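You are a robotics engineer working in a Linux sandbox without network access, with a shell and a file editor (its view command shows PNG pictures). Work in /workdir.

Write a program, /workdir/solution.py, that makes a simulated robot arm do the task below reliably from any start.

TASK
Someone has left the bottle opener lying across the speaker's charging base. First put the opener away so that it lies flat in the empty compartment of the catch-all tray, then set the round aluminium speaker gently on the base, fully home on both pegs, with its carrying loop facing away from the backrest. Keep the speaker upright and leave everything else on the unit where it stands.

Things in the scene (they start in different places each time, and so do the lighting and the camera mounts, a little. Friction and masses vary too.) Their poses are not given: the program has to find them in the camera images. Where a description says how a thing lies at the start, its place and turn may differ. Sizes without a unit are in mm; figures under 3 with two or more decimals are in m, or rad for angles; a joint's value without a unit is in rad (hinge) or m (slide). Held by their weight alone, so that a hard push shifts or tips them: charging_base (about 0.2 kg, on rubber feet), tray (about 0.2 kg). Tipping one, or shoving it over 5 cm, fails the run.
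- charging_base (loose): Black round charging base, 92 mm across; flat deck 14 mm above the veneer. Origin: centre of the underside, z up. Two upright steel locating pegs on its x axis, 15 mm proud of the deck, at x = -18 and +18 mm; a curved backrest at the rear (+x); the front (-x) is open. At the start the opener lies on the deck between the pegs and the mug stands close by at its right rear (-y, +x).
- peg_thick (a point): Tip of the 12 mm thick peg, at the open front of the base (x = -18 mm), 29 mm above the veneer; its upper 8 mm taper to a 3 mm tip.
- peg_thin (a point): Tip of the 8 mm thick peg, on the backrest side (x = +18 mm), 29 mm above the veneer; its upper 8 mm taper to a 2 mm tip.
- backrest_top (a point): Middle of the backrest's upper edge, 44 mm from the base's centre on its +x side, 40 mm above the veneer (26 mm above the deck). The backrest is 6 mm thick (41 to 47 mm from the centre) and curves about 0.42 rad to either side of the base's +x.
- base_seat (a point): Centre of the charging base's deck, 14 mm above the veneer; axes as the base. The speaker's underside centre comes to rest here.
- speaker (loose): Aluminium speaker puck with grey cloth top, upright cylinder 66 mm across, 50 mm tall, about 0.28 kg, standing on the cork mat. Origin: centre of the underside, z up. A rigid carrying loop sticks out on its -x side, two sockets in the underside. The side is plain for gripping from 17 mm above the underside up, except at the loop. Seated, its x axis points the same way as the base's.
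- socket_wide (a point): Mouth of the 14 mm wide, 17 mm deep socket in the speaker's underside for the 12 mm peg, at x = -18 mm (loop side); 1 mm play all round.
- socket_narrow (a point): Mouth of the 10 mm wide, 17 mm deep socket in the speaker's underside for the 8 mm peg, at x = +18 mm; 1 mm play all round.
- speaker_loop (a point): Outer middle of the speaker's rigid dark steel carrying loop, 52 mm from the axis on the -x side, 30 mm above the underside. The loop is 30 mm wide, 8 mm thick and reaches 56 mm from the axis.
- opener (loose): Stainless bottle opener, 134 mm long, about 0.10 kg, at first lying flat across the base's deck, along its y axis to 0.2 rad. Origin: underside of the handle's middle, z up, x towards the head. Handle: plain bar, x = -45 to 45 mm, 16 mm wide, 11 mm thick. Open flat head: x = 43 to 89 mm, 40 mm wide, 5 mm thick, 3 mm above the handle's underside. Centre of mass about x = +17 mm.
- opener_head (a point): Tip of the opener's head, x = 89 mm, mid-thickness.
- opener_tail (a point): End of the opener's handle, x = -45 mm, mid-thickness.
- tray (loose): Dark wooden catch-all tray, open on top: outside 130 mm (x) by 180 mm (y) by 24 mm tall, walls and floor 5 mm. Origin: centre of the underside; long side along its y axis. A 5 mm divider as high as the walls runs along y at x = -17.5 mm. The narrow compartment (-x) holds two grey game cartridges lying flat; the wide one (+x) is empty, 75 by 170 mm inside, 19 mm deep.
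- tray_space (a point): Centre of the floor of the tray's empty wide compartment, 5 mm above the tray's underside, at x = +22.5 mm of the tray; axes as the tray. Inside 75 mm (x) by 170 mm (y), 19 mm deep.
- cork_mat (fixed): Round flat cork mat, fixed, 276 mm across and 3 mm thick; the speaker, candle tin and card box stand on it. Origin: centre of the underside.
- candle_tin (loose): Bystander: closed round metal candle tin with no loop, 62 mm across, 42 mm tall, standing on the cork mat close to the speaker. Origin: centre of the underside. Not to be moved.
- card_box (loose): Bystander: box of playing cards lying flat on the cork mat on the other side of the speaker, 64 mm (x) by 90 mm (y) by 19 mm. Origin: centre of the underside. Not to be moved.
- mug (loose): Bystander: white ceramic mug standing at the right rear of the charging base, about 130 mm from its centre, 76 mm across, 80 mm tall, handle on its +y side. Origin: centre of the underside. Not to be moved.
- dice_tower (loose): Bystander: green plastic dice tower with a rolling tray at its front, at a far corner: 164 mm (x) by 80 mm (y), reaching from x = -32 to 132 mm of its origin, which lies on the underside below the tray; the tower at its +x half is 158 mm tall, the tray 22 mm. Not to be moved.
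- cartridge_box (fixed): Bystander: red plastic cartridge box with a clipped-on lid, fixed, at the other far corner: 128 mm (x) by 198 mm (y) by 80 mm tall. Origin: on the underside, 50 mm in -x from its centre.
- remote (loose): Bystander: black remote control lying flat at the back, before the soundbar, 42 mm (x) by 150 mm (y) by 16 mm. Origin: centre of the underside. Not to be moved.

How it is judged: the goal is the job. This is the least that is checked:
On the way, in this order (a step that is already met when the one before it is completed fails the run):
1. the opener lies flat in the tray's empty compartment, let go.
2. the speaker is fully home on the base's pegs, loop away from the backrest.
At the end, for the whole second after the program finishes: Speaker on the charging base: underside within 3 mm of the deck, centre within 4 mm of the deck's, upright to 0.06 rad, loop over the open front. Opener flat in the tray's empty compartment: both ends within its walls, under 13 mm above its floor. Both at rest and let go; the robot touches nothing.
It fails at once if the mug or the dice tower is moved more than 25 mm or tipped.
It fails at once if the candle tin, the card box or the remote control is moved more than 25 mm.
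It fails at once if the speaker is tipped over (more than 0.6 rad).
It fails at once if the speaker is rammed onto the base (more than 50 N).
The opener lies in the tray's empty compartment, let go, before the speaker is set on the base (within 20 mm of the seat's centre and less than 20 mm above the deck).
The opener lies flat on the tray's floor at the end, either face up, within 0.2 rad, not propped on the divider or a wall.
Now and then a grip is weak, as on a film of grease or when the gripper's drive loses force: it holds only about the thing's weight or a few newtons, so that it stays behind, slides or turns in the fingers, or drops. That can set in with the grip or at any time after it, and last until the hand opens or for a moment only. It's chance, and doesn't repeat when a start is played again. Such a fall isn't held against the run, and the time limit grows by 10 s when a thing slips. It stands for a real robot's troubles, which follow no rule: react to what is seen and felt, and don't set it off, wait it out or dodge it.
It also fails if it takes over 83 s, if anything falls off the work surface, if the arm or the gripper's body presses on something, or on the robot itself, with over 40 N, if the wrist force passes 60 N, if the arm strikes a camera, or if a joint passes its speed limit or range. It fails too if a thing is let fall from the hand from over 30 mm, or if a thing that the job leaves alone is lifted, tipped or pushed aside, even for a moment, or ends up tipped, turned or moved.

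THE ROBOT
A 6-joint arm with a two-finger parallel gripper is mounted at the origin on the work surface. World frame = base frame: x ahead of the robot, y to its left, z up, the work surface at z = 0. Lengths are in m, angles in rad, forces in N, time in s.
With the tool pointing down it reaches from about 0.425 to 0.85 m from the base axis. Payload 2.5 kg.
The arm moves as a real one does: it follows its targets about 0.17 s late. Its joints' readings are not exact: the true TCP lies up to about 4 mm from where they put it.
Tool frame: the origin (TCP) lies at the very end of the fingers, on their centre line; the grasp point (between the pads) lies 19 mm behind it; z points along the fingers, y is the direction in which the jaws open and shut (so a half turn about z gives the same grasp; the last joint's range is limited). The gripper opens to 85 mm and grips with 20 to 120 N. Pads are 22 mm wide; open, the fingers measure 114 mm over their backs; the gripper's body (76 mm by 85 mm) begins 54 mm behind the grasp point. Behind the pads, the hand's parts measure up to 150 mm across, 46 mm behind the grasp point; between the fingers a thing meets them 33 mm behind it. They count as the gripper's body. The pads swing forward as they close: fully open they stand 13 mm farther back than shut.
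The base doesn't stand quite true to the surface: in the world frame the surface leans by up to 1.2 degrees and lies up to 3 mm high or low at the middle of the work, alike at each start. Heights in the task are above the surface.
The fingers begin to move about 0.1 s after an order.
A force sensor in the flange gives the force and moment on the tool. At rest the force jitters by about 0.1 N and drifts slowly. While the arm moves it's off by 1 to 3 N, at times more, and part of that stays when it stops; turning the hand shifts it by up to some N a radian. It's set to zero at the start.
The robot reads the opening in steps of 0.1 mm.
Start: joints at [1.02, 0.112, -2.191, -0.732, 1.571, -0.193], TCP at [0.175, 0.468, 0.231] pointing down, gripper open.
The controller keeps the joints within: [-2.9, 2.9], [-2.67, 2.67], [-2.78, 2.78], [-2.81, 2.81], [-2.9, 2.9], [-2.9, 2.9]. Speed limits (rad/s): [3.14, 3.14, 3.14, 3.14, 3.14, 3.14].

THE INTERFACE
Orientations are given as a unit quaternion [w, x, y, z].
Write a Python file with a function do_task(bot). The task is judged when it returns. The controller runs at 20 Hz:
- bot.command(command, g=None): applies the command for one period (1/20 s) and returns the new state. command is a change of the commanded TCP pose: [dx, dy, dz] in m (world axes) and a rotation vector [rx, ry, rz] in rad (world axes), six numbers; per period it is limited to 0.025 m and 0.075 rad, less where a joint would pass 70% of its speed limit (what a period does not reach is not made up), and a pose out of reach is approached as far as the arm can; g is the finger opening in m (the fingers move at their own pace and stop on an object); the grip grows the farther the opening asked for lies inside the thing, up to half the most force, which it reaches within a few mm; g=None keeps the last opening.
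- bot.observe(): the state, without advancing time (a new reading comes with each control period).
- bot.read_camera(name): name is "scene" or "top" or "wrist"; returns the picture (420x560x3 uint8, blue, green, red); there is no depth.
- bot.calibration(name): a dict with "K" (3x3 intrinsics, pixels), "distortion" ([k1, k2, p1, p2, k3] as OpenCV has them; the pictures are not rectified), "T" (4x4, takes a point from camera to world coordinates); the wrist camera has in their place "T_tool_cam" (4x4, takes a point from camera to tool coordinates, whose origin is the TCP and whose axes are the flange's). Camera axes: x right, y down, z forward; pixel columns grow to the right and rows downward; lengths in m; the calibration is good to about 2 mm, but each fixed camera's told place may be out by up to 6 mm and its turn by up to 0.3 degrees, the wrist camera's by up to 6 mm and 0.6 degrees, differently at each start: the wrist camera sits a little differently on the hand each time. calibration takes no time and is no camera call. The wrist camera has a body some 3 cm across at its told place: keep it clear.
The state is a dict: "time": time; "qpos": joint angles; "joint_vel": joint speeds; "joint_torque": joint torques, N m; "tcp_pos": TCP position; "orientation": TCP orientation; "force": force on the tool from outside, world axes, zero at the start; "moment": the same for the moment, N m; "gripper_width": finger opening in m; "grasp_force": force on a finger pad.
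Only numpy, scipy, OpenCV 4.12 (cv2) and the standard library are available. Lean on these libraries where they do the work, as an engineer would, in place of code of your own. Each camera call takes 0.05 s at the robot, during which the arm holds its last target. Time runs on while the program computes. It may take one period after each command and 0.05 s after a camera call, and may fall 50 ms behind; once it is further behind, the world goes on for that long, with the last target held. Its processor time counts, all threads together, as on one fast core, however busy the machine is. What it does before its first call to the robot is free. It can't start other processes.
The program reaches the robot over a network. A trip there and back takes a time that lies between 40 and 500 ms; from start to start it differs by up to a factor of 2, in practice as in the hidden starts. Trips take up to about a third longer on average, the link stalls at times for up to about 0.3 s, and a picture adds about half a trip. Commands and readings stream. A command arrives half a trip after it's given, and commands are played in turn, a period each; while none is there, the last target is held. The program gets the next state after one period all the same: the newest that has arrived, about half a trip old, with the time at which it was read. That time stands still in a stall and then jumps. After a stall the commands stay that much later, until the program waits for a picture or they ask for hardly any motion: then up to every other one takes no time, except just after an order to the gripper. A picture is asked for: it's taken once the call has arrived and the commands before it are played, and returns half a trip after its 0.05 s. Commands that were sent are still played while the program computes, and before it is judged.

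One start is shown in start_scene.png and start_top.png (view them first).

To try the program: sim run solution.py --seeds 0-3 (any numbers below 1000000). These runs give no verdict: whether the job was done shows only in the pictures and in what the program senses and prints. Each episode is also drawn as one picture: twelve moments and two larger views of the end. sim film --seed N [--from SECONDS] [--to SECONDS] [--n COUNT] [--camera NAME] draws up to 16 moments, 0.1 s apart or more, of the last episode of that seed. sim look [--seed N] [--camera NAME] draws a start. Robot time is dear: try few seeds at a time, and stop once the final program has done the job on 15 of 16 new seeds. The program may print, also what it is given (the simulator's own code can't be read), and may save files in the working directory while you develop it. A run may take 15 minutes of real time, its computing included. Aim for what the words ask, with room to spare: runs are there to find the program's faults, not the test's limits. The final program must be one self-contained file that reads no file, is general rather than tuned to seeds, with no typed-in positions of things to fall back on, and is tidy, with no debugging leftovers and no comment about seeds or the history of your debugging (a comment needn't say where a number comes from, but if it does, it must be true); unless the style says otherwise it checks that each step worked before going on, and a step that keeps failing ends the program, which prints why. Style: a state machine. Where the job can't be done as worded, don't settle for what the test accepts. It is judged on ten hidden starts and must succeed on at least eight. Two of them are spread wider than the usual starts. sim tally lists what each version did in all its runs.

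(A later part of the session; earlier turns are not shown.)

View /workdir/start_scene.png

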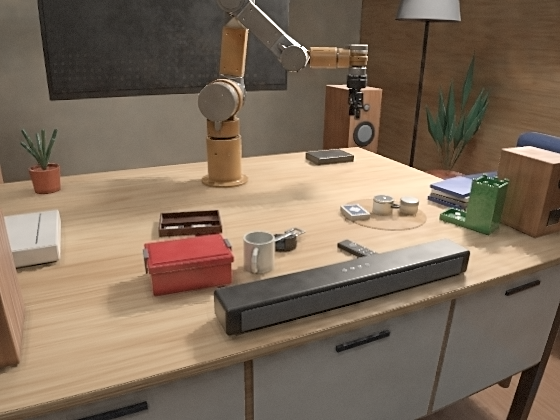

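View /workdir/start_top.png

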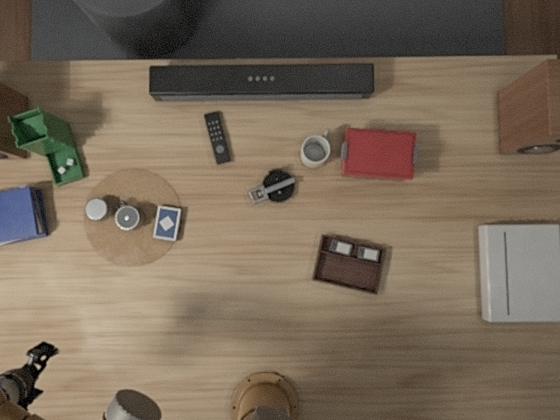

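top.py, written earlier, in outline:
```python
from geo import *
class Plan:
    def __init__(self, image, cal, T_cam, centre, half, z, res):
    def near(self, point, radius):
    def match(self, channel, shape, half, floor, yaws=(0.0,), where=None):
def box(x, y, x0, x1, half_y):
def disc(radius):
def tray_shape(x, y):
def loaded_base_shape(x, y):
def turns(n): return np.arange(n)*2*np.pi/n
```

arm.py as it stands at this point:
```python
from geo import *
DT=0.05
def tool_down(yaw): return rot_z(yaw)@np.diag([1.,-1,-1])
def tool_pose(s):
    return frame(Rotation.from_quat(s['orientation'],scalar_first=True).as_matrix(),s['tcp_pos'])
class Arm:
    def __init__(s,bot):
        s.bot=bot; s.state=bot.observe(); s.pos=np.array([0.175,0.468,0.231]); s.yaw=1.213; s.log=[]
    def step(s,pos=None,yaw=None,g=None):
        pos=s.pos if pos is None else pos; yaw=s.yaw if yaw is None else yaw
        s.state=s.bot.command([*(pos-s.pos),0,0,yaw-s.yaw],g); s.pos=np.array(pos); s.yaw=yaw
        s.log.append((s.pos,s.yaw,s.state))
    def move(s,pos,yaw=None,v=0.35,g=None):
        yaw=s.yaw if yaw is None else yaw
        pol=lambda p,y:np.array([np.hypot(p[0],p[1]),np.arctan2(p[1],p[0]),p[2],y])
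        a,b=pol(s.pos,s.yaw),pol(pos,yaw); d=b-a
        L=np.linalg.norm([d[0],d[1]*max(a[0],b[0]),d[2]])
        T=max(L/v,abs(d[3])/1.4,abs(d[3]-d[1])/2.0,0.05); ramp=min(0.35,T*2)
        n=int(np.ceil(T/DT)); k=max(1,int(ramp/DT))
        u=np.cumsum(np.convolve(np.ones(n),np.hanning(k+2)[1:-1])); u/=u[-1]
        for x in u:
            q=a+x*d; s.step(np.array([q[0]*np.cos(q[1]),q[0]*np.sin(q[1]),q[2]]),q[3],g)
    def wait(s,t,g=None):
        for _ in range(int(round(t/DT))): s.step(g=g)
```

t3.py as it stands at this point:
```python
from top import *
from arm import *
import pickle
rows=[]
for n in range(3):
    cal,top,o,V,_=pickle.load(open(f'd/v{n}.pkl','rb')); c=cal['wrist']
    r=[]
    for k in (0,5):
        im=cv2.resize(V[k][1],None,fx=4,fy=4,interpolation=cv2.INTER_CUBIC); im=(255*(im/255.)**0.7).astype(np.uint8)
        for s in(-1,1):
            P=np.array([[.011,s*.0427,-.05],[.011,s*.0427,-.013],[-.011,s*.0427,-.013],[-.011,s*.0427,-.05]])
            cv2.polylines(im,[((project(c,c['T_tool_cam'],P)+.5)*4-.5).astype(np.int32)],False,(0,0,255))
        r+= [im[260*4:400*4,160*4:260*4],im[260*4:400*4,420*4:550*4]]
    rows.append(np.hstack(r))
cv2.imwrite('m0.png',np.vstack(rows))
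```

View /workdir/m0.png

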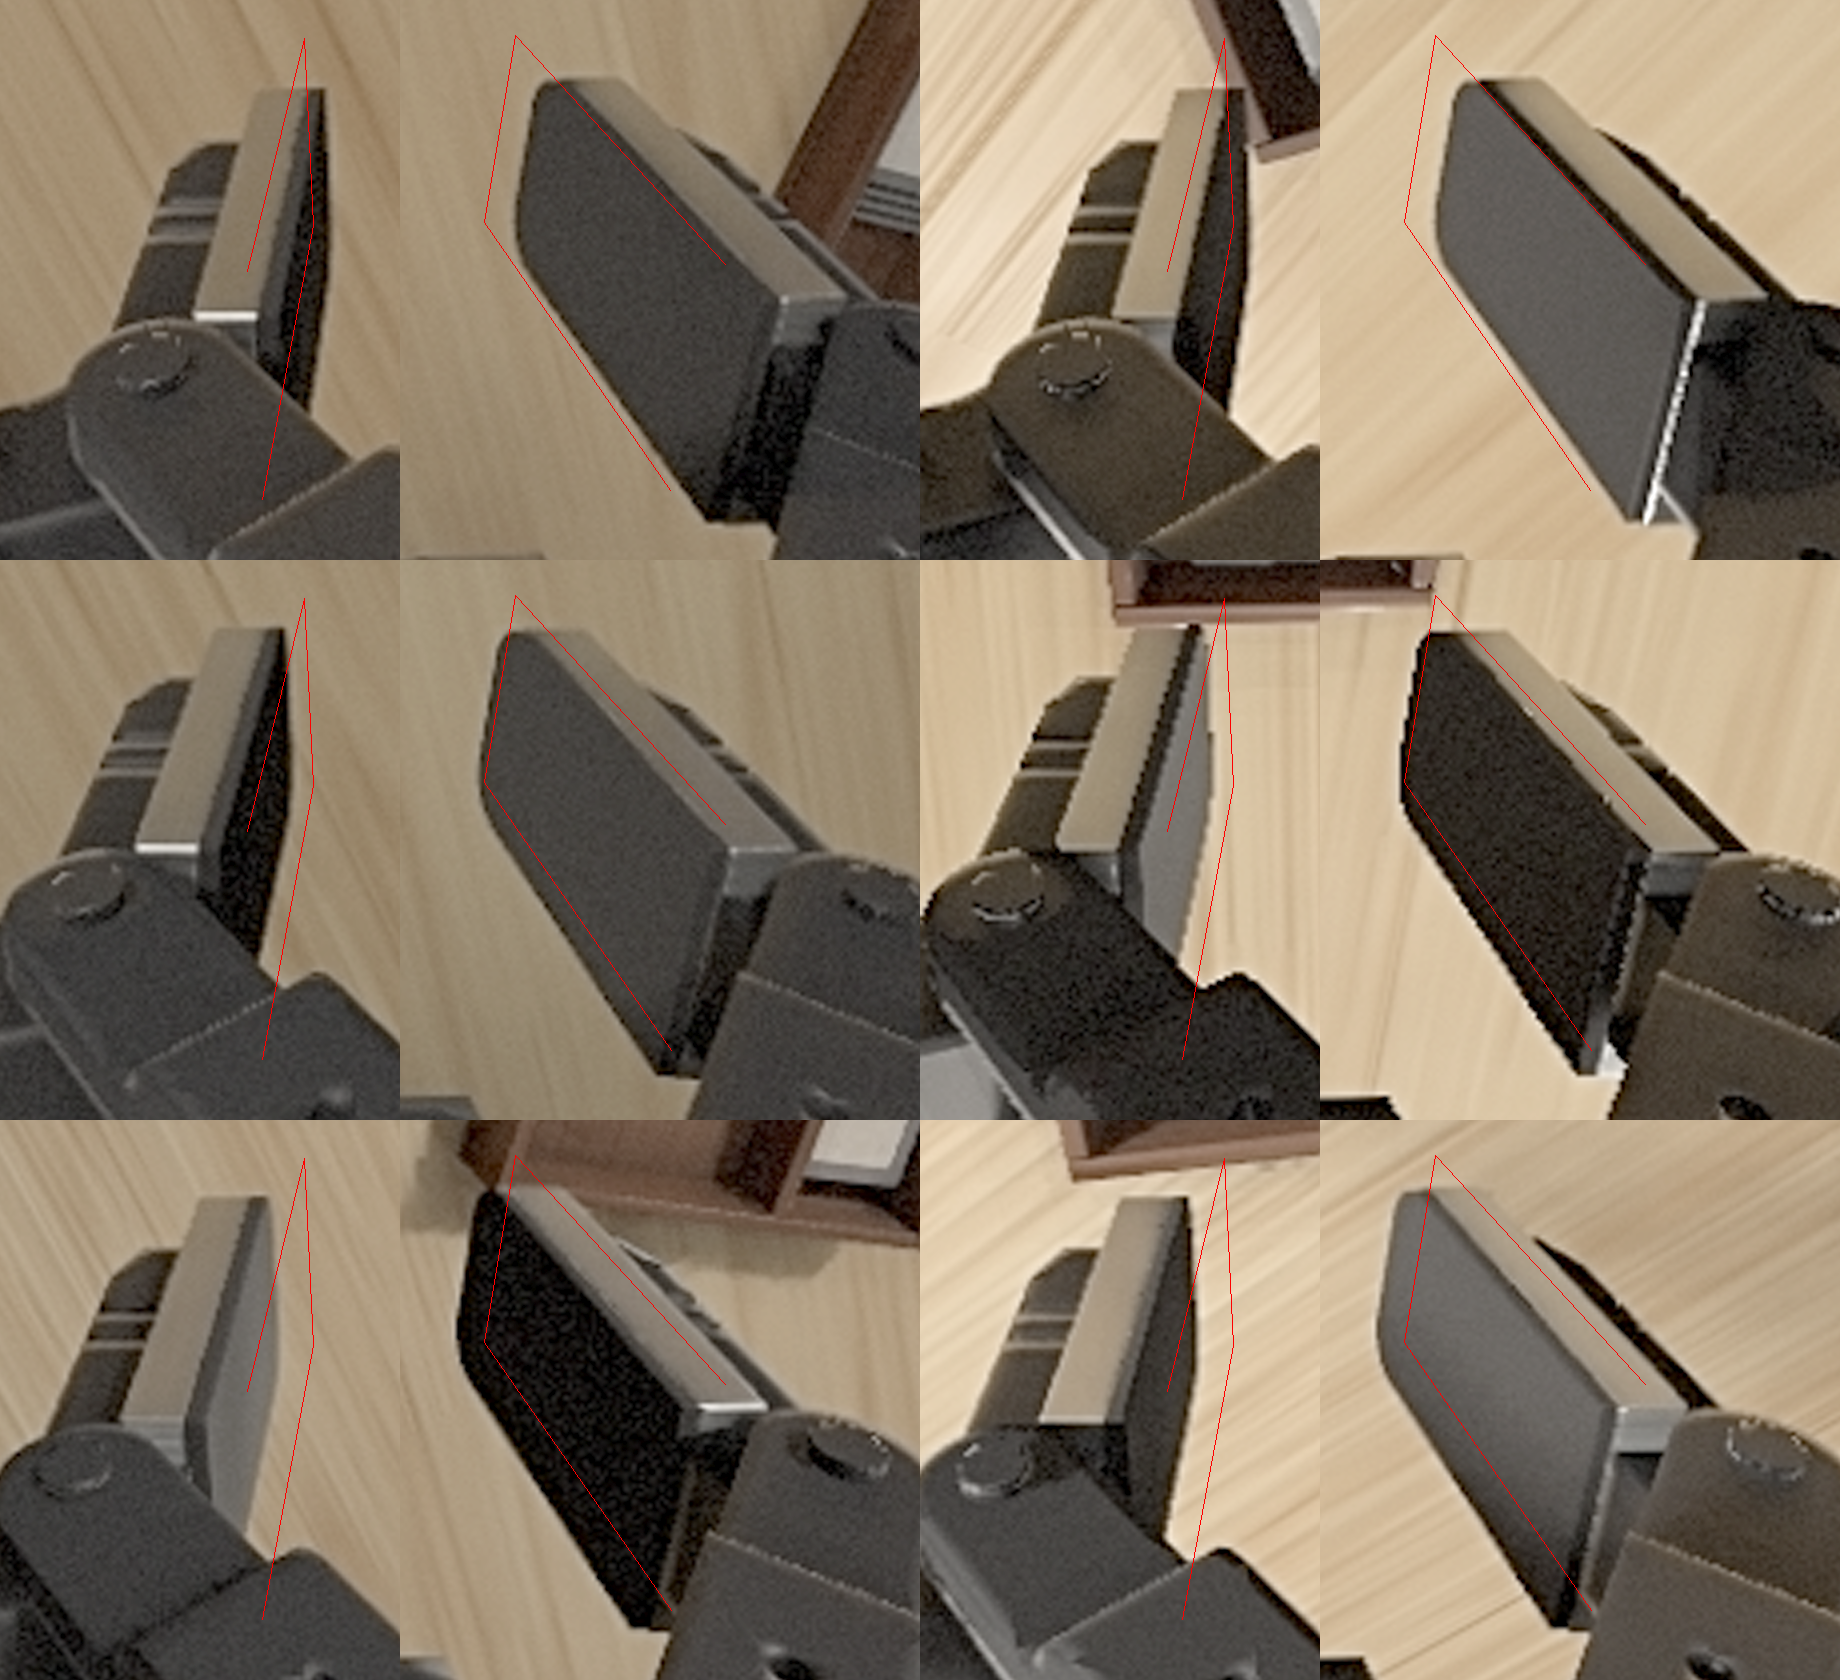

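```bash
cd /workdir; cat > vis.py <<'E'
from top import *
from arm import tool_pose
MM=1e-3

def polyline(corners, z, step=3.0, trim=2.0):
    """Edge samples (points, outward normals) along an anticlockwise outline given in mm."""
    points, normals = [], []
    for a, b in zip(np.array(corners[:-1], float), np.array(corners[1:], float)):
        length = np.linalg.norm(b - a)
        t = (b - a) / length
        for s in np.linspace(trim, length - trim, max(2, int(length / step))):
            points.append([*(a + s * t), z])
            normals.append([t[1], -t[0], 0])
    return np.array(points) * MM, np.array(normals)

def arc(radius, z, start=0.0, stop=2 * np.pi, count=48):
    angles = start + (stop - start) * (np.arange(count) + 0.5) / count
    normals = np.array([heading(a) for a in angles])
    return (radius * normals + [0, 0, z]) * MM, normals

class Model:
    def __init__(self, *groups, spots=()):
        self.points = np.vstack([g[0][0] for g in groups])
        self.normals = np.vstack([g[0][1] for g in groups])
        self.kind = np.concatenate([np.full(len(g[0][0]), g[1]) for g in groups])
        self.group = np.concatenate([np.full(len(g[0][0]), i) for i,g in enumerate(groups)])
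        self.spots = np.reshape(spots, (-1, 3)) * MM
DARK, BRIGHT, GREY, ANY = range(4)

def pad_edges(side, y=42.7, tip=-13.0):
    tipp=[[x,side*y,tip] for x in np.linspace(-7,7,8)]
    far=[[-11,side*y,z] for z in np.linspace(tip-4,tip-(32 if side>0 else 22),10)]
    return np.array(tipp+far)*MM, np.array([[0,0,1.]]*8+[[-1.,0,0]]*10)
def ray(angle,r0,r1): return [tuple(r*heading(angle)[:2]) for r in (r0,r1)]
LOOP_OUT=[(-36,15),(-47.7,15),(-56,6.7),(-56,-6.7),(-47.7,-15),(-36,-15)]
LOOP_IN=[(-36,-7),(-44.3,-7),(-48,-3.3),(-48,3.3),(-44.3,7),(-36,7)]
FINGERS=Model((pad_edges(-1),DARK),(pad_edges(1),DARK))
TRAY=Model((polyline([(65,-90),(65,90),(-65,90),(-65,-90),(65,-90)],24,7,5),DARK))
BASE=Model((arc(46,14,0.7,2*np.pi-0.7,64),DARK),(arc(47,40,-0.38,0.38,12),DARK),
           (polyline(ray(0.42,47,43),40,1,0.8),DARK),(polyline(ray(-0.42,43,47),40,1,0.8),DARK),spots=[(-18,0,28.5),(18,0,28.5)])
OPENER=Model((polyline([(40,8),(-45,8),(-45,-8),(40,-8)],10,4),BRIGHT),(polyline([(43,-11),(43,-20),(89,-20),(89,20),(43,20),(43,11)],7),GREY))
SPEAKER=Model((arc(29,50),DARK),(arc(6,50.5,count=16),ANY),(arc(32.3,49),GREY),(polyline(LOOP_OUT,30,1.5,1.5),DARK),(polyline(LOOP_IN,30,1.5,1),DARK))

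class View:
    def __init__(self,image,state):
        self.image=image; self.tool=tool_pose(state)
        f=cv2.GaussianBlur(image.astype(np.float32),(0,0),0.7)
        self.gray=f.mean(2)
        self.neutral=150*np.log((f[...,0]+10)/(f[...,2]+10))

def sample(img,uv):
    return cv2.remap(img,uv.astype(np.float32),None,cv2.INTER_CUBIC,borderMode=cv2.BORDER_REPLICATE)

def pose_matrix(p):
    return frame(Rotation.from_rotvec([p[4],p[5],0]).as_matrix()@rot_z(p[3]),p[:3])
def mount_matrix(cal,m):
    T=cal['T_tool_cam']
    return frame(Rotation.from_rotvec(m[3:]).as_matrix()@T[:3,:3],T[:3,3]+m[:3])

def find_edges(cal,T_cam,view,model,reach):
    """T_cam: camera in the model's frame."""
    P,N=model.points,model.normals
    uv=project(cal,T_cam,P)
    if model is FINGERS: tangent=np.cross(N,[0,1,0])
    else: tangent=np.cross([0,0,1],N)
    t=project(cal,T_cam,P+1e-4*tangent)-uv; t/=np.linalg.norm(t,axis=1,keepdims=True)
    n=np.c_[t[:,1],-t[:,0]]
    n*=np.sign(((project(cal,T_cam,P+1e-4*N)-uv)*n).sum(1))[:,None]
    s=np.arange(-reach-1,reach+1.01,0.5)
    grid=uv[:,None]+s[None,:,None]*n[:,None]
    prof=lambda img:sum(sample(img,grid+k*t[:,None]) for k in(-1,0,1))/3
    g=prof(view.gray); c=prof(view.neutral)
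    dg=g[:,2:]-g[:,:-2]; dc=c[:,2:]-c[:,:-2]; s=s[1:-1]
    score=np.choose(model.kind[:,None],[dg,-dg,-dc,np.abs(dg)])
    k=(score*(1-0.4*(s/reach)**2)).argmax(1).clip(1,len(s)-2); i=np.arange(len(P))
    a,b,c=score[i,k-1],score[i,k],score[i,k+1]
    off=s[k]+0.5*(0.5*(a-c)/np.minimum(a-2*b+c,-1e-6)).clip(-1,1)
    seen=(uv>3).all(1)&(uv<[556,400]).all(1)
    ok=seen&(b>2.5)&(np.abs(off)<reach)
    P,tg,n,w=P[ok],(uv+off[:,None]*n)[ok],n[ok],np.minimum(b[ok]/8,1)
    grp=model.group[ok]
    for spot in model.spots:
        u=project(cal,T_cam,spot); r=int(reach)+2
        gx,gy=np.meshgrid(np.arange(-r-4,r+4.1,.5),np.arange(-r-4,r+4.1,.5))
        patch=sample(view.gray,u+np.dstack([gx,gy]))
        blob=(patch-cv2.morphologyEx(patch,cv2.MORPH_OPEN,np.ones((9,9))))*(np.hypot(gx,gy)<r)
        peak=blob.max(); j=np.unravel_index(blob.argmax(),blob.shape)
        if peak>12:
            m=(blob-peak/2).clip(0)*(np.hypot(gx-gx[j],gy-gy[j])<3)
            at=u+[(m*gx).sum()/m.sum(),(m*gy).sum()/m.sum()]
            P=np.vstack([P,spot,spot]);tg=np.vstack([tg,at,at]);n=np.vstack([n,np.eye(2)]);w=np.r_[w,2,2];grp=np.r_[grp,9,9]
    return P,tg,n,w,grp

class Thing:
    def __init__(s,model,pose,sigma,views,held=False):
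        s.model=model; s.pose=np.array(pose,float); s.prior=s.pose.copy(); s.sigma=np.array(sigma,float); s.views=list(views); s.held=held

MS=np.array([.004]*3+[.007]*3)
def fit(cal,mount,things,free_mount,reaches=(6,3,2)):
    m0=mount.copy()
    def cams(m,p,t):
        M=mount_matrix(cal,m); inv=np.linalg.inv(pose_matrix(p))
        return [inv@M if t.held else inv@v.tool@M for v in t.views]
    for reach in reaches:
        for t in things: t.edges=[find_edges(cal,C,v,t.model,reach) for C,v in zip(cams(mount,t.pose,t),t.views)]
        def raw(m,p,t): return [((project(cal,C,e[0])-e[1])*e[2]).sum(1) for C,e in zip(cams(m,p,t),t.edges)]
        c=reach/4
        def res(x):
            m=x[:6]*MS if free_mount else m0; out=[x[:6]]
            for t,d in zip(things,x[6:].reshape(-1,6)):
                out.append(d)
                for r,e in zip(raw(m,t.prior+d*t.sigma,t),t.edges): out.append(e[3]*np.sign(r)*c*np.sqrt(np.log1p((r/c)**2))/0.8)
            return np.concatenate(out)
        x=np.concatenate([mount/MS*free_mount]+[(t.pose-t.prior)/t.sigma for t in things])
        sol=least_squares(res,x,max_nfev=8,x_scale='jac',ftol=1e-3); x=sol.x
        if free_mount: mount=x[:6]*MS
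        for t,d in zip(things,x[6:].reshape(-1,6)): t.pose=t.prior+d*t.sigma
    sd=np.sqrt(np.diag(np.linalg.inv(sol.jac.T@sol.jac)))
    for t,s in zip(things,sd[6:].reshape(-1,6)):
        t.res=raw(mount,t.pose,t); t.sd=s*t.sigma; t.cams=cams(mount,t.pose,t)
        t.support=np.mean([(np.abs(r)<1).sum()/len(t.model.points) for r in t.res])
    return mount,sd[:6]*MS

def opener_shape(x,y):
    x=x+0.022
    return 1.0*(box(x,y,-0.045,0.060,0.008)|box(x,y,0.043,0.089,0.02)&~box(x,y,0.051,0.082,0.013))
def loop_shape(x,y):
    return -1.0*(np.abs(np.hypot(np.minimum(x+0.041,0),y)-0.011)<0.004)*(x<-0.036)
E
cat > t4.py <<'E'
from vis import *
import pickle,time,sys
np.set_printoptions(precision=2,suppress=True,linewidth=150)
def draw(cal,t,k,S=3,half=100):
    v=t.views[k]; im=cv2.resize(v.image,None,fx=S,fy=S,interpolation=cv2.INTER_CUBIC); im=(255*(im/255.)**0.7).astype(np.uint8)
    uv=project(cal,t.cams[k],np.vstack([t.model.points,t.model.spots]))
    for u in uv: cv2.circle(im,((u+.5)*S-.5).round().astype(int),1,(0,0,255),-1)
    for u in t.edges[k][1]: cv2.circle(im,((u+.5)*S-.5).round().astype(int),1,(0,255,0),-1)
    c=(uv.max(0)+uv.min(0))/2*S; h=max(half*S,(uv.max(0)-uv.min(0)).max()*S*.55)
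    return cv2.resize(cv2.getRectSubPix(im,(int(2*h),int(2*h)),tuple(c)),(480,480),interpolation=cv2.INTER_AREA)
def setup(n):
    cal,top,o,V,_=pickle.load(open(f'd/v{n}.pkl','rb')); c=cal['wrist']
    views=[View(v[1],v[2]) for v in V]; mount=np.zeros(6)
    F=Thing(FINGERS,np.zeros(6),[.005,.005,.005,.01,.01,.01],views[:1],True)
    fit(c,mount,[F],False,(20,10,4,2)); print('fingers only',F.pose*1e3,F.support)
    mount[:3]=-F.pose[:3]
    def plan(v,p,half,z,res=0.0015): return Plan(v.image,c,v.tool@mount_matrix(c,mount),p,half,z,res)
    SG=[.02,.02,.01,.3,.012,.012]
    p=plan(views[4],o['tray'][1],0.15,0.024,0.002); s,pos,yaw=p.match(p.light.clip(-1,.1),tray_shape,0.115,0.1,o['tray'][2]+np.linspace(-.15,.15,7),p.near(o['tray'][1],.03))
    tray=Thing(TRAY,[*pos[:2],0,yaw,0,0],SG,views[4:7])
    p=plan(views[1],o['base'][1],0.14,0.014); s,pos,yaw=p.match(p.light.clip(-1.2,0),loaded_base_shape,0.06,0.1,o['base'][2]+np.linspace(-.3,.3,7),p.near(o['base'][1],.03))
    p=plan(views[1],pos,0.14,0.023); metal=(p.blue/0.3).clip(0,1)*((p.light+1.0)/0.4).clip(0,1)
    s2,op,oy=p.match(metal,opener_shape,0.075,0.1,turns(72),p.near(pos,.06)); print('opener',s2)
    op=op-0.022*heading(oy)
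    opener=Thing(OPENER,[*op[:2],0.014,oy,0,0],SG,views[1:4])
    base=Thing(BASE,[*pos[:2],0,oy-np.pi/2,0,0],SG,views[1:4])
    p=plan(views[7],o['spk'][1],0.1,0.053); s,pos,_=p.match(-p.red,disc(.0325),0.045,0.03,where=p.near(o['spk'][1],.03))
    p=plan(views[7],pos,0.08,0.033); s2,_,yaw=p.match(p.light,loop_shape,0.06,0.05,turns(90),p.near(pos,.004)); print('spk',s,s2)
    spk=Thing(SPEAKER,[*pos[:2],0.003,yaw,0,0],SG,views[7:10])
    return c,mount,views,[tray,base,opener,spk]
if __name__=='__main__':
  for n in range(3):
    c,mount,views,things=setup(n)
    t0=time.process_time()
    mount,sd=fit(c,mount,things,True,(12,8,5,3,2,2)); print('mount',mount*1e3,sd*1e3,time.process_time()-t0)
    for t in things:
        print(t.pose*1e3,t.sd*1e3,round(t.support,2))
        for r,e in zip(t.res,t.edges): print('    ',{int(g):(round(float(np.median(r[e[4]==g])),2),round(float(np.std(r[e[4]==g])),2)) for g in np.unique(e[4])})
    F=Thing(FINGERS,np.zeros(6),[.005,.005,.005,1e-5,1e-5,1e-5],views[:1]+views[2:7],True)
    fit(c,mount,[F],False,(20,10,4,2)); print('fingers',F.pose*1e3,F.sd*1e3,F.support)
    cv2.imwrite(f'm{n}.png',np.vstack([np.hstack([draw(c,t,k) for t in things]) for k in range(3)]))
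E
python3 t4.py
```

View /workdir/m0.png

```text
fingers only [-2.    2.02 -1.74 -3.24  6.19  0.05] 1.0
opener 0.8811787962913513
spk 0.8622280359268188 0.45058539509773254
mount [ 2.16 -2.02 -0.99 -3.65  4.14  3.21] [0.29 0.26 3.12 1.22 0.98 4.91] 1.8793886189999998
[ 434.38  232.97   -5.2  5694.48   15.33   51.28] [0.1  0.12 3.13 5.24 3.86 4.75] 0.63
     {0: (0.12, 0.91)}
     {0: (-0.43, 0.96)}
     {0: (0.25, 0.37)}
[545.09 -73.03  -1.88 375.58 -19.61   8.34] [0.13 0.13 3.14 7.28 5.63 4.76] 0.83
     {0: (0.14, 0.56), 1: (0.2, 0.3), 2: (-0.33, 1.63), 9: (-0.3, 0.38)}
     {0: (0.12, 0.54), 1: (-0.68, 0.13), 2: (-0.14, 0.14), 3: (0.16, 0.21), 9: (-1.05, 0.57)}
     {0: (0.03, 0.72), 1: (-0.35, 0.24), 2: (1.35, 0.02), 3: (0.23, 0.2), 9: (0.07, 0.36)}
[ 543.05  -70.77   11.5  2014.66   22.56    7.94] [0.13 0.14 3.15 5.33 6.99 9.38] 0.8
     {0: (0.45, 0.73), 1: (0.26, 0.36)}
     {0: (-0.01, 0.59), 1: (-0.04, 0.52)}
     {0: (-0.22, 0.32), 1: (0.24, 0.67)}
[ 447.61 -250.97    6.73 1621.35    3.78   12.5 ] [0.34 0.14 3.13 6.33 3.25 7.17] 0.81
     {0: (-0.07, 0.4), 1: (0.19, 0.32), 2: (-0.73, 0.69), 3: (0.02, 0.57), 4: (0.02, 0.51)}
     {0: (-0.04, 0.19), 1: (0.43, 0.54), 2: (-0.46, 0.62), 3: (0.12, 0.56), 4: (-0.28, 0.61)}
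     {0: (-0.11, 0.17), 1: (0.38, 0.37), 2: (-0.59, 0.66), 3: (0.06, 0.69), 4: (-0.17, 0.36)}
fingers [ 0.65  0.31 -2.42 -0.    0.    0.  ] [0.07 0.03 0.11 0.01 0.01 0.01] 0.9675925925925927
fingers only [-0.54 -1.85 -1.5   3.52 -4.75  1.17] 1.0
opener 0.842501699924469
spk 0.9003872871398926 0.35698574781417847
mount [ 1.    3.76 -0.48  8.99  1.79  7.54] [0.27 0.25 3.12 1.16 0.92 4.78] 1.8908804980000005
[ 621.58 -104.65   -1.9  4751.25   -2.95   29.5 ] [0.09 0.09 3.13 5.04 3.35 3.69] 0.92
     {0: (-0.06, 0.5)}
     {0: (-0.05, 0.46)}
     {0: (-0.03, 0.41)}
[453.72 390.72  -3.3  275.58 -14.05   8.94] [0.12 0.13 3.14 7.54 5.74 4.52] 0.8
     {0: (0.32, 0.57), 1: (0.1, 0.36), 2: (1.09, 0.08), 9: (-0.21, 0.34)}
     {0: (0.09, 0.47), 1: (-0.12, 0.13), 2: (-0.25, 0.34), 9: (-0.77, 0.93)}
     {0: (0.11, 0.77), 1: (-0.42, 0.19), 2: (1.0, 0.68), 3: (0.36, 0.19), 9: (0.12, 0.27)}
[ 450.56  397.92   10.69 1772.75    2.65    5.08] [0.13 0.12 3.14 5.06 5.71 9.53] 0.88
     {0: (0.24, 0.54), 1: (0.07, 0.33)}
     {0: (0.21, 0.36), 1: (-0.06, 0.76)}
     {0: (0.03, 0.44), 1: (0.43, 0.41)}
[ 390.15 -401.44    8.   5659.51    4.34   14.79] [0.21 0.25 3.13 6.23 5.42 4.54] 0.78
     {0: (0.02, 0.37), 1: (0.38, 0.44), 2: (-0.8, 0.61), 3: (0.09, 0.62), 4: (-0.18, 0.38)}
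     {0: (-0.03, 0.22), 1: (0.55, 0.58), 2: (-0.47, 0.69), 3: (0.36, 0.49), 4: (-0.61, 0.71)}
     {0: (-0.05, 0.19), 1: (0.39, 0.18), 2: (-0.73, 0.81), 3: (0.18, 0.77), 4: (-0.09, 0.77)}
fingers [ 0.26 -0.05 -1.74  0.   -0.    0.  ] [0.07 0.03 0.11 0.01 0.01 0.01] 0.9814814814814815
fingers only [-1.56 -3.53 -0.31 -4.76  3.65  1.94] 1.0
opener 0.8668577671051025
spk 0.8922654986381531 0.33405664563179016
mount [ 1.83  4.72 -0.32 -0.59 -1.37  7.73] [0.31 0.27 3.12 1.37 1.15 5.07] 1.4720191749999998
[ 372.42  341.46   -0.85 2620.41  -16.58    8.83] [0.09 0.1  3.13 5.3  3.5  3.4 ] 0.87
     {0: (0.06, 0.63)}
     {0: (-0.06, 0.52)}
     {0: (-0.14, 0.47)}
[ 529.61 -338.71    0.01 -135.3    -6.56    4.92] [0.13 0.13 3.14 7.23 5.72 4.61] 0.72
     {0: (0.3, 0.65), 1: (-0.17, 0.31), 2: (1.47, 0.08), 9: (-0.14, 0.12)}
     {0: (0.34, 0.68), 1: (-0.04, 0.22), 2: (0.1, 0.17), 3: (0.32, 0.31), 9: (-0.61, 0.71)}
     {0: (0.19, 0.73), 1: (0.0, 0.27), 2: (0.12, 0.33), 3: (0.72, 0.23), 9: (-0.08, 0.15)}
[ 529.24 -347.77   14.16 1478.5    11.26    2.32] [ 0.13  0.15  3.19  5.5   7.73 10.34] 0.73
     {0: (0.97, 0.74), 1: (0.09, 0.57)}
     {0: (0.18, 0.46), 1: (-0.12, 0.65)}
     {0: (-0.19, 0.53), 1: (0.02, 0.94)}
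[ 559.94   47.12    2.31 2393.1     2.29   20.05] [0.27 0.3  3.13 6.68 6.59 6.04] 0.8
     {0: (-0.01, 0.28), 1: (0.59, 0.49), 2: (-0.36, 0.68), 3: (0.18, 0.37), 4: (-0.27, 0.54)}
     {0: (-0.0, 0.43), 1: (0.35, 0.77), 2: (-0.27, 0.61), 3: (0.68, 0.35), 4: (-0.44, 0.48)}
     {0: (-0.0, 0.5), 1: (0.78, 0.91), 2: (-0.45, 0.71), 3: (0.01, 0.64), 4: (-0.32, 0.48)}
fingers [-0.1   0.61 -0.75 -0.    0.    0.  ] [0.07 0.03 0.11 0.01 0.01 0.01] 0.9907407407407408
```

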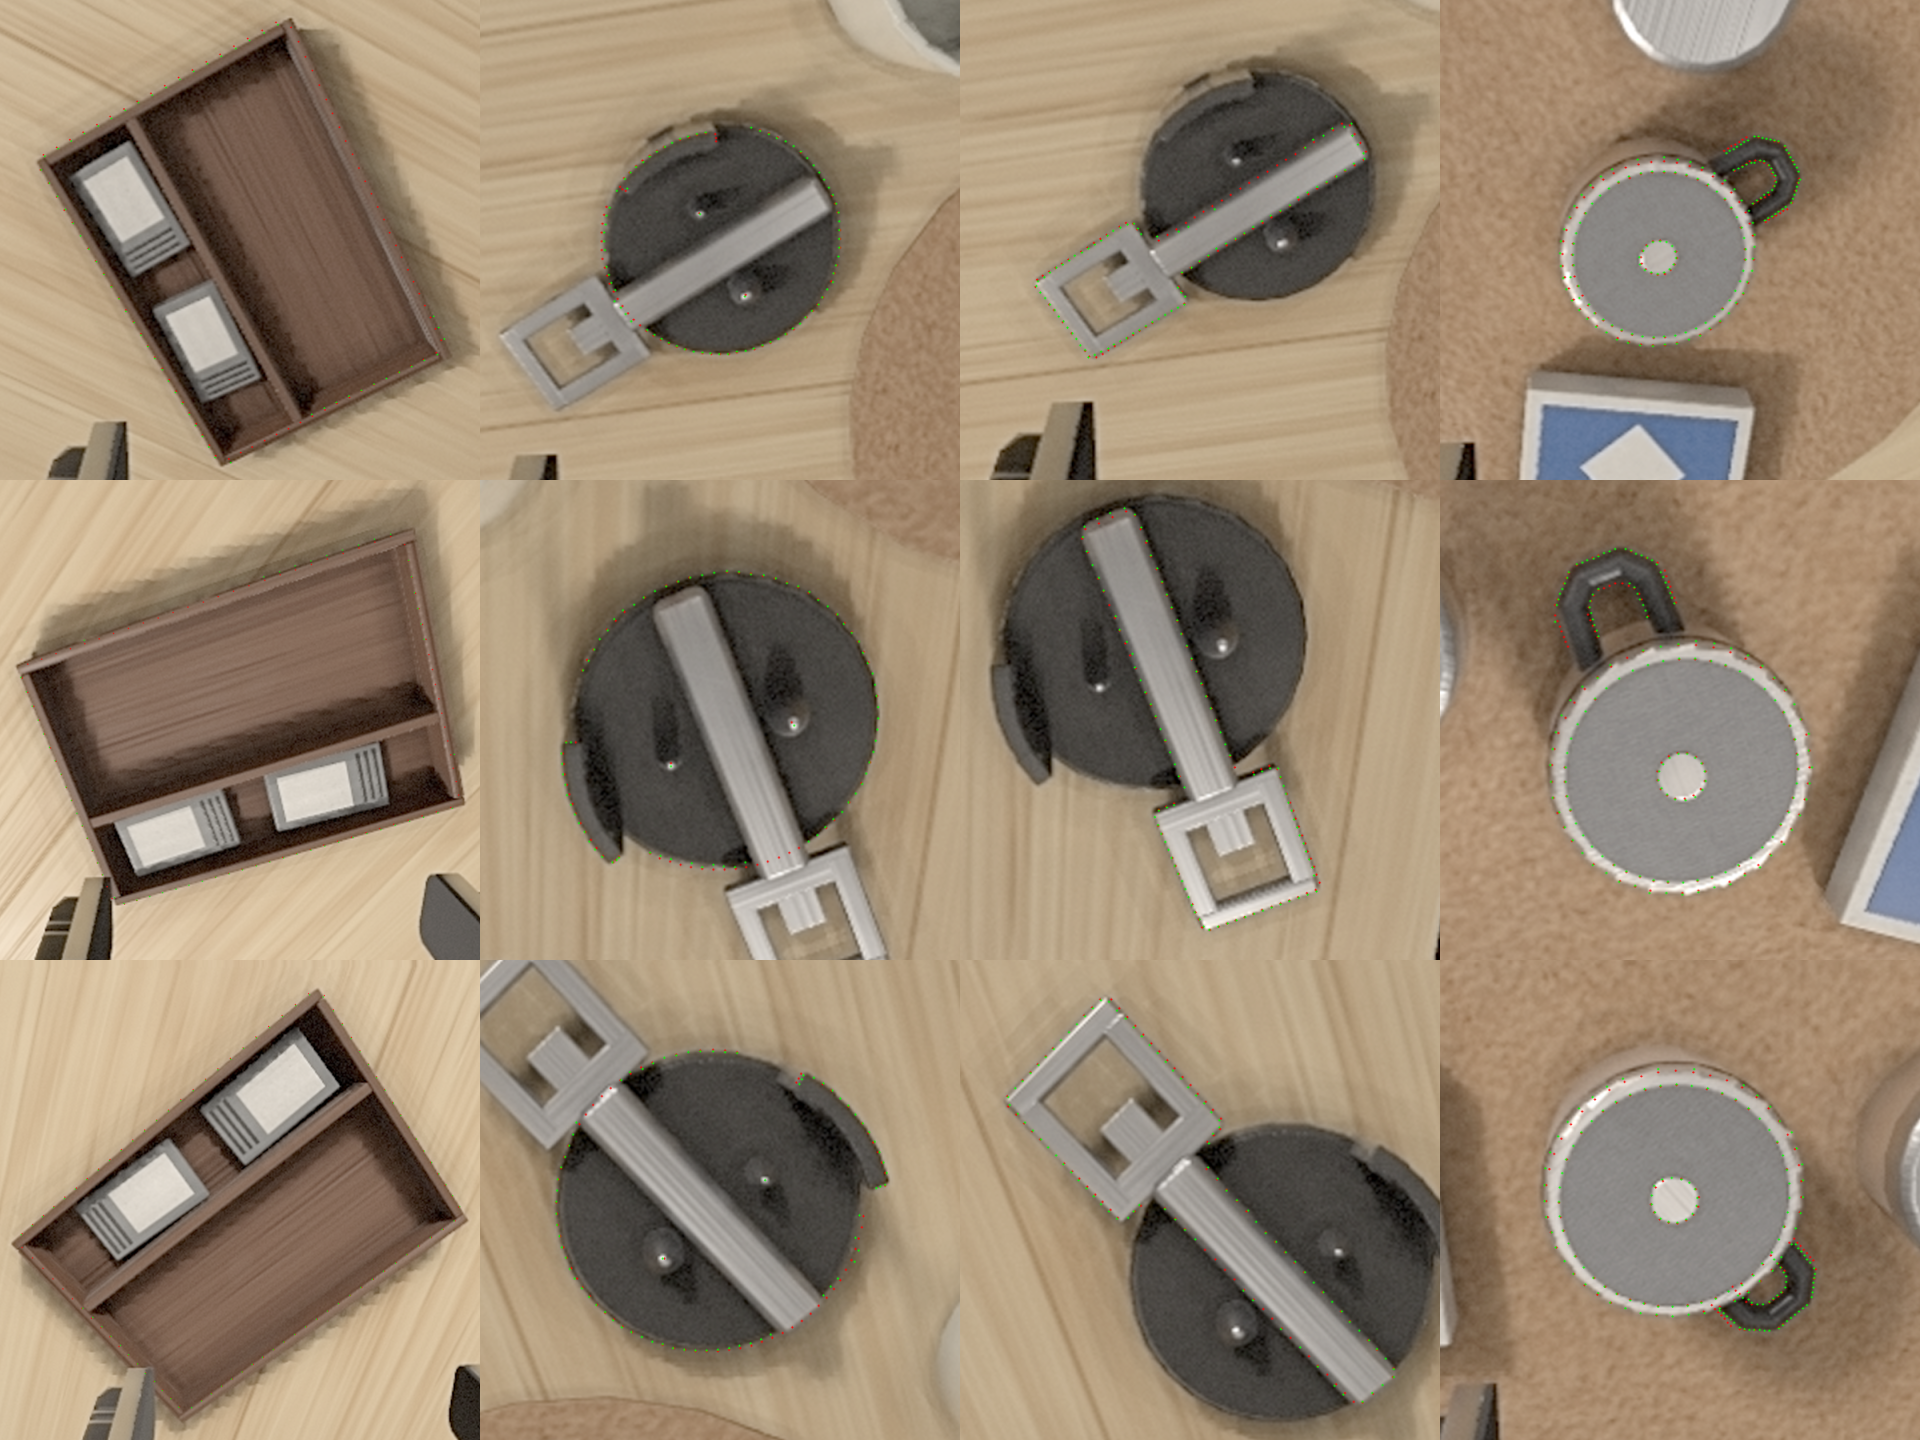

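```bash
cd /workdir; cat > t5.py <<'E'
from t4 import *
import vis
D=[]
for n in range(3):
    c,mount,views,things=setup(n)
    F=Thing(FINGERS,np.zeros(6),[1e-6]*6,views[:1],True)
    things=things[1:]+[F]
    mount,sd=fit(c,mount,things,True,(12,8,5,3,2,2)); D.append((c,mount,things))
    print('mount',mount*1e3,[t.pose*1e3 for t in things])
# free radial and height offset per group
keys=[(0,0),(0,1),(0,9),(1,0),(1,1),(2,0),(2,1),(2,2),(2,3),(2,4)]
def res(x):
    sh=x[:2*len(keys)].reshape(-1,2); out=[sh[:,0]/3,sh[:,1]/3]; 
    out.append([sh[0,1]*100,sh[3,1]*100,sh[5,1]*100]); lean=x[-2:]*.01
    X=x[2*len(keys):-2].reshape(3,4,6)
    for (c,mount,things),xx in zip(D,X):
        m=mount+xx[0]*MS; M=mount_matrix(c,m); out.append(m/MS)
        for i,t in enumerate(things):
            p=t.pose+xx[i+1]*[.01,.01,.01,.1,.01,.01] if i<3 else t.pose
            if i<3: out.append((p[4:]-lean)/.003)
            inv=np.linalg.inv(pose_matrix(p))
            for v,e in zip(t.views,t.edges):
                C=inv@M if t.held else inv@v.tool@M
                P=e[0].copy()
                if i<3:
                    idx=np.argmin(np.linalg.norm(P[:,None]-t.model.points[None],axis=2),1); N=t.model.normals[idx]
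                    for (ti,g),s in zip(keys,sh):
                        if ti==i: k=e[4]==g; P[k]+=1e-3*(s[0]*N[k]*(g!=9)+[0,0,s[1]])
                r=((project(c,C,P)-e[1])*e[2]).sum(1); out.append(e[3]*np.sign(r)*.4*np.sqrt(np.log1p((r/.4)**2))/.5)
    return np.concatenate(out)
s=least_squares(res,np.zeros(2*len(keys)+72+2),max_nfev=25)
for k,v in zip(keys,s.x[:20].reshape(-1,2)): print(k,v)
print('lean',s.x[-2:]*10)
for (c,mount,things),xx in zip(D,s.x[20:-2].reshape(3,4,6)):
    print((mount+xx[0]*MS)*1e3); 
    for i in range(3): print('  ',(things[i].pose+xx[i+1]*[.01,.01,.01,.1,.01,.01])*1e3)
E
OMP_NUM_THREADS=1 python3 t5.py
```

```text
fingers only [-2.    2.02 -1.74 -3.24  6.19  0.05] 1.0
opener 0.8811787962913513
spk 0.8622280359268188 0.45058539509773254
mount [ 2.17 -1.96  1.59 -5.3   4.12  9.38] [array([545.18, -72.92,  -3.86, 367.74, -18.38,   5.08]), array([ 543.16,  -70.88,    9.3 , 2008.43,   25.2 ,    7.94]), array([ 447.71, -250.85,    4.6 , 1613.86,    4.42,   10.71]), array([ 0.,  0., -0., -0.,  0., -0.])]
fingers only [-0.54 -1.85 -1.5   3.52 -4.75  1.17] 1.0
opener 0.842501699924469
spk 0.9003872871398926 0.35698574781417847
mount [0.65 3.52 1.08 8.86 2.84 4.58] [array([453.72, 390.71,  -4.94, 278.29, -13.33,   8.65]), array([ 450.53,  397.88,    9.03, 1775.49,    2.38,    4.92]), array([ 390.21, -401.45,    6.48, 5662.46,    4.33,   13.36]), array([ 0.,  0., -0.,  0., -0., -0.])]
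fingers only [-1.56 -3.53 -0.31 -4.76  3.65  1.94] 1.0
opener 0.8668577671051025
spk 0.8922654986381531 0.33405664563179016
mount [ 2.65  4.71  0.9  -2.62 -3.15 16.33] [array([ 529.54, -338.71,   -1.61, -144.24,   -7.7 ,   10.86]), array([ 529.22, -347.53,   12.23, 1469.7 ,   15.77,    2.87]), array([ 560.06,   47.08,    0.74, 2385.33,    2.99,   17.54]), array([ 0.,  0., -0.,  0., -0., -0.])]
(0, 0) [-0.63 -0.  ]
(0, 1) [-0.18  1.31]
(0, 9) [0.   1.23]
(1, 0) [-0.09 -0.  ]
(1, 1) [-0.35  2.53]
(2, 0) [-0.12  0.  ]
(2, 1) [-0.29  0.25]
(2, 2) [ 0.47 -1.54]
(2, 3) [-0.64  0.47]
(2, 4) [ 0.42 -0.16]
lean [-8.08 23.44]
[ 2.46 -1.56  1.94 -5.29  1.67 12.97]
   [544.64 -72.96  -2.85 372.02 -11.97  22.77]
   [ 543.27  -71.46   10.57 2003.82   -3.87   24.15]
   [ 447.15 -251.37    5.4  1616.99   -5.94   22.43]
[0.77 3.77 1.39 8.57 1.37 6.98]
   [453.26 390.54  -3.89 280.52 -13.22  22.22]
   [ 450.49  397.43    9.61 1771.07  -10.93   23.46]
   [ 389.58 -401.72    7.21 5661.58   -1.48   26.71]
[ 2.88  4.84  1.22 -2.76 -5.6  17.6 ]
   [ 528.93 -338.92   -0.72 -140.84  -10.01   24.82]
   [ 529.03 -347.9    13.37 1467.56   -5.95   23.28]
   [ 559.92   46.5     1.77 2390.55   -9.37   21.09]
```

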